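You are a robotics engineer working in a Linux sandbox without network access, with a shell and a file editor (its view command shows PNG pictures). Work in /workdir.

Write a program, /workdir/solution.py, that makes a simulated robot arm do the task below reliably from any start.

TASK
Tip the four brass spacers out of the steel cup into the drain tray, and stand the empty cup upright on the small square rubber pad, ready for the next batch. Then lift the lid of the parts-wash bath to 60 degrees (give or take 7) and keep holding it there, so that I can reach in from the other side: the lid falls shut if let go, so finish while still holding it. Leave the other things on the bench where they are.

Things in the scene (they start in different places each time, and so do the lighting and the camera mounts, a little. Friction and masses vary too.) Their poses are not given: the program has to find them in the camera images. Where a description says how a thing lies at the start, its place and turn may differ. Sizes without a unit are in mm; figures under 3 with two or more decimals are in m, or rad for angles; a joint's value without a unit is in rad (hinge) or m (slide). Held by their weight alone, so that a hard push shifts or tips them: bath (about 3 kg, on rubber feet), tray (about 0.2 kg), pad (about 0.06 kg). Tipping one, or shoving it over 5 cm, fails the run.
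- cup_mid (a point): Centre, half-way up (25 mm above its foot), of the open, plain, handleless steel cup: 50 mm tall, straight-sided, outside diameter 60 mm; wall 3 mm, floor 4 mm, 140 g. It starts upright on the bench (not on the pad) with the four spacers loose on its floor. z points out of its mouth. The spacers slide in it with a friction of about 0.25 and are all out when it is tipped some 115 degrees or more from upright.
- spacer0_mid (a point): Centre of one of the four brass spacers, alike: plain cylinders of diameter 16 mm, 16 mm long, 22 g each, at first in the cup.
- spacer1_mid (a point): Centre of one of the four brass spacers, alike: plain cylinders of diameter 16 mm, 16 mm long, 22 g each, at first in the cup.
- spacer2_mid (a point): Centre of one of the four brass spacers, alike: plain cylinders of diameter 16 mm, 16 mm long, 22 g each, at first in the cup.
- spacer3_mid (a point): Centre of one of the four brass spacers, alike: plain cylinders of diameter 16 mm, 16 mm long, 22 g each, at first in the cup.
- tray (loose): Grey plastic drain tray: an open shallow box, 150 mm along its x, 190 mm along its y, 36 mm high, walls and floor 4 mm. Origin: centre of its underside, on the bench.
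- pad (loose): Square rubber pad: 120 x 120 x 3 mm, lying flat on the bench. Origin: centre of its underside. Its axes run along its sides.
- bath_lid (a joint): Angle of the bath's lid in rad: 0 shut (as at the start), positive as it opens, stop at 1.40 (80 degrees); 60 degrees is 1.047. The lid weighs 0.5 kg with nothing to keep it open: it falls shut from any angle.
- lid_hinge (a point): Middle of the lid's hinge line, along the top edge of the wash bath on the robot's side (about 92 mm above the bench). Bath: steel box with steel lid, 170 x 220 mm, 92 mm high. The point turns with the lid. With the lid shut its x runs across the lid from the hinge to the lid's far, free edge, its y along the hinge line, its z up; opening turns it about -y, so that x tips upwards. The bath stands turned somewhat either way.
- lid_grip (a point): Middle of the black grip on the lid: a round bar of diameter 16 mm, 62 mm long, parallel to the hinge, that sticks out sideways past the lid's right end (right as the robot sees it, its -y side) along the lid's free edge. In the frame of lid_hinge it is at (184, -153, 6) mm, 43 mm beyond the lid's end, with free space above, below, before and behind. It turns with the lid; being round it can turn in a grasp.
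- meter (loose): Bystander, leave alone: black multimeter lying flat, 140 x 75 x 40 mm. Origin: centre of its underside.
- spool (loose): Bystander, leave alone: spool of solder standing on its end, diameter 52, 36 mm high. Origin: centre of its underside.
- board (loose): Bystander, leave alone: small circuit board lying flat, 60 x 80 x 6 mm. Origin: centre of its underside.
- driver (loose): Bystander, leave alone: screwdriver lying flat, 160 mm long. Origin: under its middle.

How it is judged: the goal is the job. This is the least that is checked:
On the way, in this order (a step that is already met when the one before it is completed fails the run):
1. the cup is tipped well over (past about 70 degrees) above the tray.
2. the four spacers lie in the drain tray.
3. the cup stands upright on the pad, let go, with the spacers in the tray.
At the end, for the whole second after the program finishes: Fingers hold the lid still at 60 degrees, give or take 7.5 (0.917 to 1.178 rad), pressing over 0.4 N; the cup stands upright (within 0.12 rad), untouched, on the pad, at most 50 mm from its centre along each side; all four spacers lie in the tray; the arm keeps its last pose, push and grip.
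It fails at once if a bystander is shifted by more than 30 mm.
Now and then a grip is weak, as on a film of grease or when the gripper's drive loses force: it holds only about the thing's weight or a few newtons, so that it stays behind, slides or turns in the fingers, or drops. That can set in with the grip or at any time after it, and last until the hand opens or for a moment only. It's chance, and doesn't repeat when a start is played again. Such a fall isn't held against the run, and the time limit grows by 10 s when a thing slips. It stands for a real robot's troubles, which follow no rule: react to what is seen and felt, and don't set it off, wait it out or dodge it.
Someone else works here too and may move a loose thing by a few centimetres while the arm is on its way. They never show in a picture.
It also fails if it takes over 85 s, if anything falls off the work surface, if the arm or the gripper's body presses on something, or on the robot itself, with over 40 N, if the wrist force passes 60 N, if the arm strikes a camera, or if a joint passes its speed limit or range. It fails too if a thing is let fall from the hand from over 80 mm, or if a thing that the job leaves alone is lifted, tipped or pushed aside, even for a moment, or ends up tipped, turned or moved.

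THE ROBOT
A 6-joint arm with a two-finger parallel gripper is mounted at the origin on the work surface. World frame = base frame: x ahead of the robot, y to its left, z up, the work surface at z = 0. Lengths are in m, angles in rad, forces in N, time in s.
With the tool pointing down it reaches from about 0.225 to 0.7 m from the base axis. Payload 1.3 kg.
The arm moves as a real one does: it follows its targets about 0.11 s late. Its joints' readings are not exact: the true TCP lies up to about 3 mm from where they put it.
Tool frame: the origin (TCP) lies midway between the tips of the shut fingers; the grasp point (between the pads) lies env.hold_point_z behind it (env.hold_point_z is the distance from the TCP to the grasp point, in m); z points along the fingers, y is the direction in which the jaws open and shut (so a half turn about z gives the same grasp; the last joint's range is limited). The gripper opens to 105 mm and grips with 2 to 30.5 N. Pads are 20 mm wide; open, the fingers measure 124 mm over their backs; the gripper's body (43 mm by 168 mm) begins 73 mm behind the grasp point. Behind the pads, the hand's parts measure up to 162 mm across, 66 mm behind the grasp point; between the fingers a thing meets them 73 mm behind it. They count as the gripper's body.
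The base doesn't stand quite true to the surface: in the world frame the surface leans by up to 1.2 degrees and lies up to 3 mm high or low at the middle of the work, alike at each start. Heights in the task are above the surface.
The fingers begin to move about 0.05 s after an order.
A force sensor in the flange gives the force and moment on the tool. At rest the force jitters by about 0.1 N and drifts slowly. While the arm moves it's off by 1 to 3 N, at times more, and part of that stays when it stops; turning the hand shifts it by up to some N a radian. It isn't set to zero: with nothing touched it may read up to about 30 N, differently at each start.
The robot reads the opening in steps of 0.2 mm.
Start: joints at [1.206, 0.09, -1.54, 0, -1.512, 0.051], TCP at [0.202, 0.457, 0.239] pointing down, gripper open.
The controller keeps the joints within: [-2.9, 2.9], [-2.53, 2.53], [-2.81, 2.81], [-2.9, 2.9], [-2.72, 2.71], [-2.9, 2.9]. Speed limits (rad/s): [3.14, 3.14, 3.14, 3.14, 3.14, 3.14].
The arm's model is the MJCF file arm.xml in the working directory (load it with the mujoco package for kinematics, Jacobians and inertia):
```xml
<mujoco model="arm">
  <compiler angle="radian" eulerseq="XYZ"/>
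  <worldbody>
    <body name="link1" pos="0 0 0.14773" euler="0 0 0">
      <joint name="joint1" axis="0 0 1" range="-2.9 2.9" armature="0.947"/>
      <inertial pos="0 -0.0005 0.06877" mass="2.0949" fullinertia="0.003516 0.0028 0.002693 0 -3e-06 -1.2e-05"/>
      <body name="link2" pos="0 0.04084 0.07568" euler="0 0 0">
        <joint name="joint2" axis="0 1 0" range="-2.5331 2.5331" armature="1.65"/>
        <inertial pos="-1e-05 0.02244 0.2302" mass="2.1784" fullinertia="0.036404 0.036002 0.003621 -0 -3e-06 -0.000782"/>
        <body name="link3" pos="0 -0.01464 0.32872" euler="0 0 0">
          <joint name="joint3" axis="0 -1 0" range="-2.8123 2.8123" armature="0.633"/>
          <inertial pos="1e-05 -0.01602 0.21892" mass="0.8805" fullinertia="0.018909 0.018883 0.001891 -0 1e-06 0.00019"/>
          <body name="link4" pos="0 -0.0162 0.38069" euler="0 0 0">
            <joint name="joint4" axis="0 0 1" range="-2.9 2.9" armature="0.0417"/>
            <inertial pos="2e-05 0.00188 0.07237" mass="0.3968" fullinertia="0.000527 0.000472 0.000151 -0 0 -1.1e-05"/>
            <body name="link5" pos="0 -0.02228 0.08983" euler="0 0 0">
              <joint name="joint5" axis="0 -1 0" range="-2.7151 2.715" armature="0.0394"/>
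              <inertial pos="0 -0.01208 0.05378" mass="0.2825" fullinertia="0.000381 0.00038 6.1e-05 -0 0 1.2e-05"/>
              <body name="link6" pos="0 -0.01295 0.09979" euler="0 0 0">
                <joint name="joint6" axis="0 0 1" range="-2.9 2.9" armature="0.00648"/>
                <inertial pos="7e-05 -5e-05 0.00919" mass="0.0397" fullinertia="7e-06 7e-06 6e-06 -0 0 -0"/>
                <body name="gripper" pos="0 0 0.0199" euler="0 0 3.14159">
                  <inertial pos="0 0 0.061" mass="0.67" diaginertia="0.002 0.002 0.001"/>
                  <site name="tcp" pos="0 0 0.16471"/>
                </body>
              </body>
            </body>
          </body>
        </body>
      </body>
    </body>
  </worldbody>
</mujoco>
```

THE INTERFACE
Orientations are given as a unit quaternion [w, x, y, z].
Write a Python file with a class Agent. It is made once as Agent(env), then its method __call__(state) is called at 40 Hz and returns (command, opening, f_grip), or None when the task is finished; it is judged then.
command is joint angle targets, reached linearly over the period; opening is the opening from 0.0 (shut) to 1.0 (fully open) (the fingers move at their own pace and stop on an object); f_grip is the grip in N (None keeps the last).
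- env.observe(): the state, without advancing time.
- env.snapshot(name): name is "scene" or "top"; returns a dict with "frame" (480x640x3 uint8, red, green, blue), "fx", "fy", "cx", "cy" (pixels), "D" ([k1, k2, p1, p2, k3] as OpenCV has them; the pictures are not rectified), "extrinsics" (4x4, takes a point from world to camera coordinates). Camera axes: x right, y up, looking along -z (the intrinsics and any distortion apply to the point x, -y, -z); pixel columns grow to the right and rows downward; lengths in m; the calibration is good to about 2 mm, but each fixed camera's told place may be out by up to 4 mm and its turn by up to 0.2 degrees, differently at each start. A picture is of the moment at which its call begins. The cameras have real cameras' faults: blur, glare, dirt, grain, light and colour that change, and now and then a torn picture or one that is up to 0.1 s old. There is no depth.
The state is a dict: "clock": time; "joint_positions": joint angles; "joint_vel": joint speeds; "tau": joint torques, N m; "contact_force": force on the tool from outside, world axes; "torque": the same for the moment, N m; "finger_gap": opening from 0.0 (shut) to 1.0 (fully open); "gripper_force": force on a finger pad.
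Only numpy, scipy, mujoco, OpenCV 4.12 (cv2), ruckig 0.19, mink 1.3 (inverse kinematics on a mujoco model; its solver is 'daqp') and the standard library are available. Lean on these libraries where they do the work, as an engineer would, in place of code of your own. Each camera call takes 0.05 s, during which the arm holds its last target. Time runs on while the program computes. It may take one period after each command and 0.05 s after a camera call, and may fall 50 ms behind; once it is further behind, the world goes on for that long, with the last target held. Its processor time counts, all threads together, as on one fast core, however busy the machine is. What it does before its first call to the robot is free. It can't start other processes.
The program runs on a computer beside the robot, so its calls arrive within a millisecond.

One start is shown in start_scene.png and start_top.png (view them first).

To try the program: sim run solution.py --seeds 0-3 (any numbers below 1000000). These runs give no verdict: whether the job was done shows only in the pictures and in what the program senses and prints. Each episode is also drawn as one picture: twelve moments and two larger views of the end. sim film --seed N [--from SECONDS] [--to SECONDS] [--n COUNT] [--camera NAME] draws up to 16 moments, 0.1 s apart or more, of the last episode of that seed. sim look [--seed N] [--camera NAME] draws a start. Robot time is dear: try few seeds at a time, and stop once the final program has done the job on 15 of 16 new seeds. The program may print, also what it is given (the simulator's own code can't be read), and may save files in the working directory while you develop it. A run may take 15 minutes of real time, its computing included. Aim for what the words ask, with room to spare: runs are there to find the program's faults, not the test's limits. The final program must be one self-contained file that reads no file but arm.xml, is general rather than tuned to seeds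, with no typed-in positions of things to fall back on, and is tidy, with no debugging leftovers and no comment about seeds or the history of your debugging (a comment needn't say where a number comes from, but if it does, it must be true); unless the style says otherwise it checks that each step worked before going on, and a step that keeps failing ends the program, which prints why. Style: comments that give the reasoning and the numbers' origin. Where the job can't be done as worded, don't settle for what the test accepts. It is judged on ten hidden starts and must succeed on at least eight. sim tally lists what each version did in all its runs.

View /workdir/start_scene.png

View /workdir/start_top.png

```bash
cd /workdir; ls -la; cat arm.xml; sim --help; sim run --help; sim look --help; sim film --help; nproc; python -V
```

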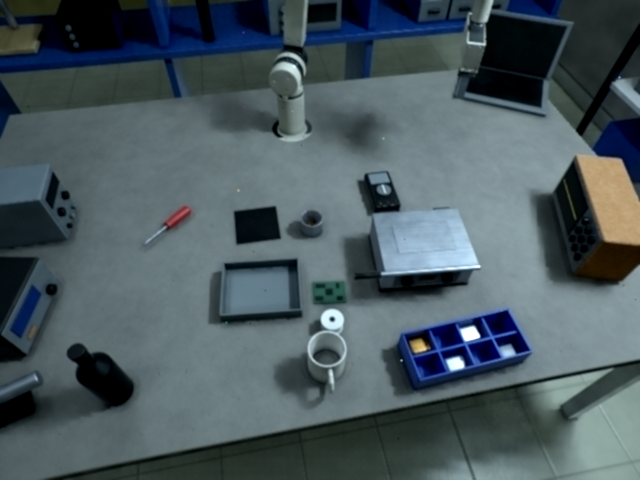

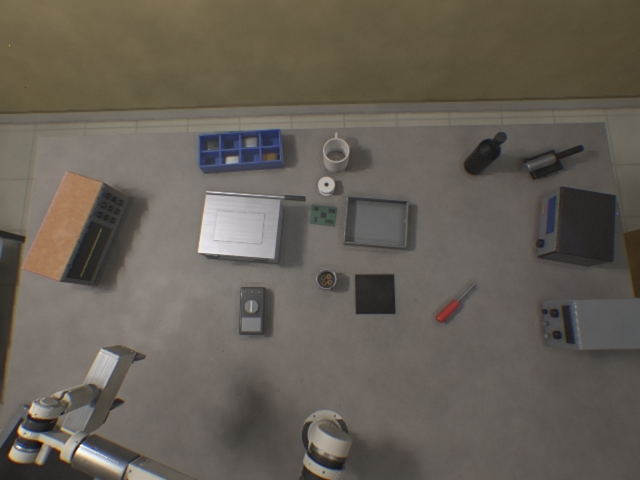

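```text
total 684
drwxr-xr-x  3 agent agent   4096 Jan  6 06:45 .
drwxr-xr-x 23 root  root    4096 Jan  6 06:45 ..
-rw-r--r--  1 agent agent   2062 Jan  1  1970 arm.xml
drwxr-xr-x  2 agent agent   4096 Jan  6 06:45 pics
-rw-r--r--  1 agent agent 351156 Jan  1  1970 start_scene.png
-rw-r--r--  1 agent agent 331204 Jan  1  1970 start_top.png
<mujoco model="arm">
  <compiler angle="radian" eulerseq="XYZ"/>
  <worldbody>
    <body name="link1" pos="0 0 0.14773" euler="0 0 0">
      <joint name="joint1" axis="0 0 1" range="-2.9 2.9" armature="0.947"/>
      <inertial pos="0 -0.0005 0.06877" mass="2.0949" fullinertia="0.003516 0.0028 0.002693 0 -3e-06 -1.2e-05"/>
      <body name="link2" pos="0 0.04084 0.07568" euler="0 0 0">
        <joint name="joint2" axis="0 1 0" range="-2.5331 2.5331" armature="1.65"/>
        <inertial pos="-1e-05 0.02244 0.2302" mass="2.1784" fullinertia="0.036404 0.036002 0.003621 -0 -3e-06 -0.000782"/>
        <body name="link3" pos="0 -0.01464 0.32872" euler="0 0 0">
          <joint name="joint3" axis="0 -1 0" range="-2.8123 2.8123" armature="0.633"/>
          <inertial pos="1e-05 -0.01602 0.21892" mass="0.8805" fullinertia="0.018909 0.018883 0.001891 -0 1e-06 0.00019"/>
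          <body name="link4" pos="0 -0.0162 0.38069" euler="0 0 0">
            <joint name="joint4" axis="0 0 1" range="-2.9 2.9" armature="0.0417"/>
            <inertial pos="2e-05 0.00188 0.07237" mass="0.3968" fullinertia="0.000527 0.000472 0.000151 -0 0 -1.1e-05"/>
            <body name="link5" pos="0 -0.02228 0.08983" euler="0 0 0">
              <joint name="joint5" axis="0 -1 0" range="-2.7151 2.715" armature="0.0394"/>
              <inertial pos="0 -0.01208 0.05378" mass="0.2825" fullinertia="0.000381 0.00038 6.1e-05 -0 0 1.2e-05"/>
              <body name="link6" pos="0 -0.01295 0.09979" euler="0 0 0">
                <joint name="joint6" axis="0 0 1" range="-2.9 2.9" armature="0.00648"/>
                <inertial pos="7e-05 -5e-05 0.00919" mass="0.0397" fullinertia="7e-06 7e-06 6e-06 -0 0 -0"/>
                <body name="gripper" pos="0 0 0.0199" euler="0 0 3.14159">
                  <inertial pos="0 0 0.061" mass="0.67" diaginertia="0.002 0.002 0.001"/>
                  <site name="tcp" pos="0 0 0.16471"/>
                </body>
              </body>
            </body>
          </body>
        </body>
      </body>
    </body>
  </worldbody>
</mujoco>usage: sim [-h] {run,look,film,tally} ...

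positional arguments:
  {run,look,film,tally}

options:
  -h, --help            show this help message and exit
usage: sim run [-h] [--seeds SEEDS] [--film] program

positional arguments:
  program

options:
  -h, --help     show this help message and exit
  --seeds SEEDS
  --film
usage: sim look [-h] [--seed SEED] [--camera CAMERA]

options:
  -h, --help       show this help message and exit
  --seed SEED
  --camera CAMERA
usage: sim film [-h] [--seed SEED] [--from START] [--to STOP] [--n N]
                [--camera CAMERA]

options:
  -h, --help       show this help message and exit
  --seed SEED
  --from START
  --to STOP
  --n N
  --camera CAMERA
4
Python 3.13.15
```

```bash
cd /workdir; mkdir -p dev data; cat > dev/grab.py <<'E'
import numpy as np, pickle, time, os
class Agent:
    def __init__(s, env):
        s.env=env
    def __call__(s, st):
        e=s.env
        out={'st':st,'hp':e.hold_point_z}
        for n in ('top','scene'):
            out[n]=[e.snapshot(n) for _ in range(3)]
        k=len([f for f in os.listdir('/workdir/data') if f.startswith('g')])
        pickle.dump(out,open('/workdir/data/g%d_%d.pkl'%(k,os.getpid()),'wb'))
        print(k,st,e.hold_point_z,[a for a in dir(e) if a[0]!='_'])
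        for n in ('top','scene'):
            print({k:v for k,v in out[n][0].items() if k!='frame'})
        return None
E
time sim run dev/grab.py --seeds 0-1; ls data pics; sim tally
```

```text
seed 0: ran (1.6 s)
  peaks (forces smoothed over 0.04 s; joint_speed as a share of its limit): {'wrist_N': 0.01, 'joint_speed': 0.0}
  printed:
    1 {'clock': 0.0, 'joint_positions': array([ 1.20549728e+00,  9.09330903e-02, -1.53978675e+00,  1.31874031e-04,
           -1.51150508e+00,  5.04587265e-02]), 'joint_vel': array([ 1.04793610e-03, -9.10146492e-04, -1.70815377e-03, -6.85095223e-04,
           -2.55850292e-03, -9.47629120e-05]), 'tau': array([-1.65892704e-01, -9.09877444e+00,  1.01942202e+01, -3.62058814e-01,
            1.60414299e-02,  1.53767027e-03]), 'contact_force': array([  3.69518623,   6.61181824, -11.04351668]), 'torque': array([ 0.15607624, -0.20720834, -0.07101549]), 'gripper_force': 0.0, 'finger_gap': 1.0007138777841234} 0.0115 ['Unreachable', 'hold_point_z', 'observe', 'snapshot']
    {'fx': 392.41, 'fy': 391.91, 'cx': 322.59, 'cy': 239.52, 'D': array([-5.412e-02,  6.110e-02, -9.800e-04, -9.000e-05, -2.060e-02]), 'extrinsics': array([[-0.00581911, -0.9999784 ,  0.00305478, -0.01894785],
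           [ 0.98411968, -0.0051848 ,  0.17743049, -0.55976328],
           [-0.17741082,  0.00403875,  0.98412859, -1.12658993],
           [ 0.        ,  0.        ,  0.        ,  1.        ]])}
    {'fx': 438.34666666666664, 'fy': 438.34666666666664, 'cx': 319.5, 'cy': 239.5, 'D': array([-0.05,  0.06,  0.  ,  0.  ,  0.  ]), 'extrinsics': array([[ 1.80973715e-01,  9.83487796e-01, -5.18575634e-04,
            -9.17036185e-02],
           [-7.65286493e-01,  1.41153167e-01,  6.28022585e-01,
             3.66521325e-01],
           [ 6.17725747e-01, -1.13258721e-01,  7.78194940e-01,
            -1.48040348e+00],
           [ 0.00000000e+00,  0.00000000e+00,  0.00000000e+00,
             1.00000000e+00]])}
seed 1: ran (1.6 s)
  peaks (forces smoothed over 0.04 s; joint_speed as a share of its limit): {'wrist_N': 0.01, 'joint_speed': 0.0}
  printed:
    0 {'clock': 0.0, 'joint_positions': array([ 1.20551635e+00,  9.09505689e-02, -1.53981335e+00,  1.12889926e-04,
           -1.51149969e+00,  5.05091730e-02]), 'joint_vel': array([-0.00049197,  0.00017538, -0.00137972,  0.00014902,  0.00172658,
            0.00184825]), 'tau': array([-1.65096371e-01, -9.10358986e+00,  1.01960377e+01, -3.61513462e-01,
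            2.00993694e-02,  3.48847014e-03]), 'contact_force': array([ 0.84914339, -6.65283763, -2.85715264]), 'torque': array([-0.06205121,  0.03200697, -0.08036578]), 'gripper_force': 0.0, 'finger_gap': 1.0007138777841234} 0.0115 ['Unreachable', 'hold_point_z', 'observe', 'snapshot']
    {'fx': 392.41, 'fy': 391.91, 'cx': 322.59, 'cy': 239.52, 'D': array([-5.412e-02,  6.110e-02, -9.800e-04, -9.000e-05, -2.060e-02]), 'extrinsics': array([[-0.04193319, -0.99910802, -0.0049764 ,  0.01242612],
           [ 0.98197835, -0.04213191,  0.1842374 , -0.55661129],
           [-0.18428273,  0.00283895,  0.98286918, -1.14873588],
           [ 0.        ,  0.        ,  0.        ,  1.        ]])}
    {'fx': 438.34666666666664, 'fy': 438.34666666666664, 'cx': 319.5, 'cy': 239.5, 'D': array([-0.05,  0.06,  0.  ,  0.  ,  0.  ]), 'extrinsics': array([[ 2.22577563e-01,  9.74914834e-01, -5.42208680e-04,
            -1.19906591e-01],
           [-7.42940626e-01,  1.69976846e-01,  6.47415707e-01,
             3.53280359e-01],
           [ 6.31267340e-01, -1.43697382e-01,  7.62136870e-01,
            -1.46388979e+00],
           [ 0.00000000e+00,  0.00000000e+00,  0.00000000e+00,
             1.00000000e+00]])}
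2 run
data:
g0_897.pkl
g1_895.pkl

pics:
version 1, dev/grab.py: 2 runs, on seeds 0-1; peak wrist force 0 N, highest fall 0 mm, largest shift of a thing to be left alone 0 mm
The program as it stands hasn't run.

real	0m15.125s
user	0m0.051s
sys	0m0.013s
```

```bash
cd /workdir; mv data/g1_895.pkl data/s0.pkl; mv data/g0_897.pkl data/s1.pkl
cat > dev/grab.py <<'E'
import numpy as np, pickle, time, os
class Agent:
    def __init__(s, env):
        s.env=env
    def __call__(s, st):
        e=s.env
        out={'st':st,'hp':e.hold_point_z}
        for n in ('top','scene'):
            out[n]=[e.snapshot(n) for _ in range(3)]
        f='g%.5f.pkl'%abs(st['contact_force'][0])
        pickle.dump(out,open('/workdir/data/'+f,'wb'))
        print(f)
        return None
E
sim run dev/grab.py --seeds 2-13 > /tmp/o; awk '/^seed/{s=$2; sub(":","",s)} /pkl/{print "mv data/"$1" data/s"s".pkl"}' /tmp/o | sh; ls data pics
python - <<'E'
import pickle,cv2,numpy as np
for n in ('top','scene'):
  for b in (0,1):
    ims=[pickle.load(open(f'data/s{i}.pkl','rb'))[n][0]['frame'][:,:,::-1] for i in range(b*6,b*6+6)]
    cv2.imwrite(f'/tmp/{n}{b}.png',np.vstack([np.hstack(ims[:3]),np.hstack(ims[3:])]))
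E
```

View /tmp/top0.png

View /tmp/top1.png

View /tmp/scene0.png

```text
data:
s0.pkl
s1.pkl
s10.pkl
s11.pkl
s12.pkl
s13.pkl
s2.pkl
s3.pkl
s4.pkl
s5.pkl
s6.pkl
s7.pkl
s8.pkl
s9.pkl

pics:
```

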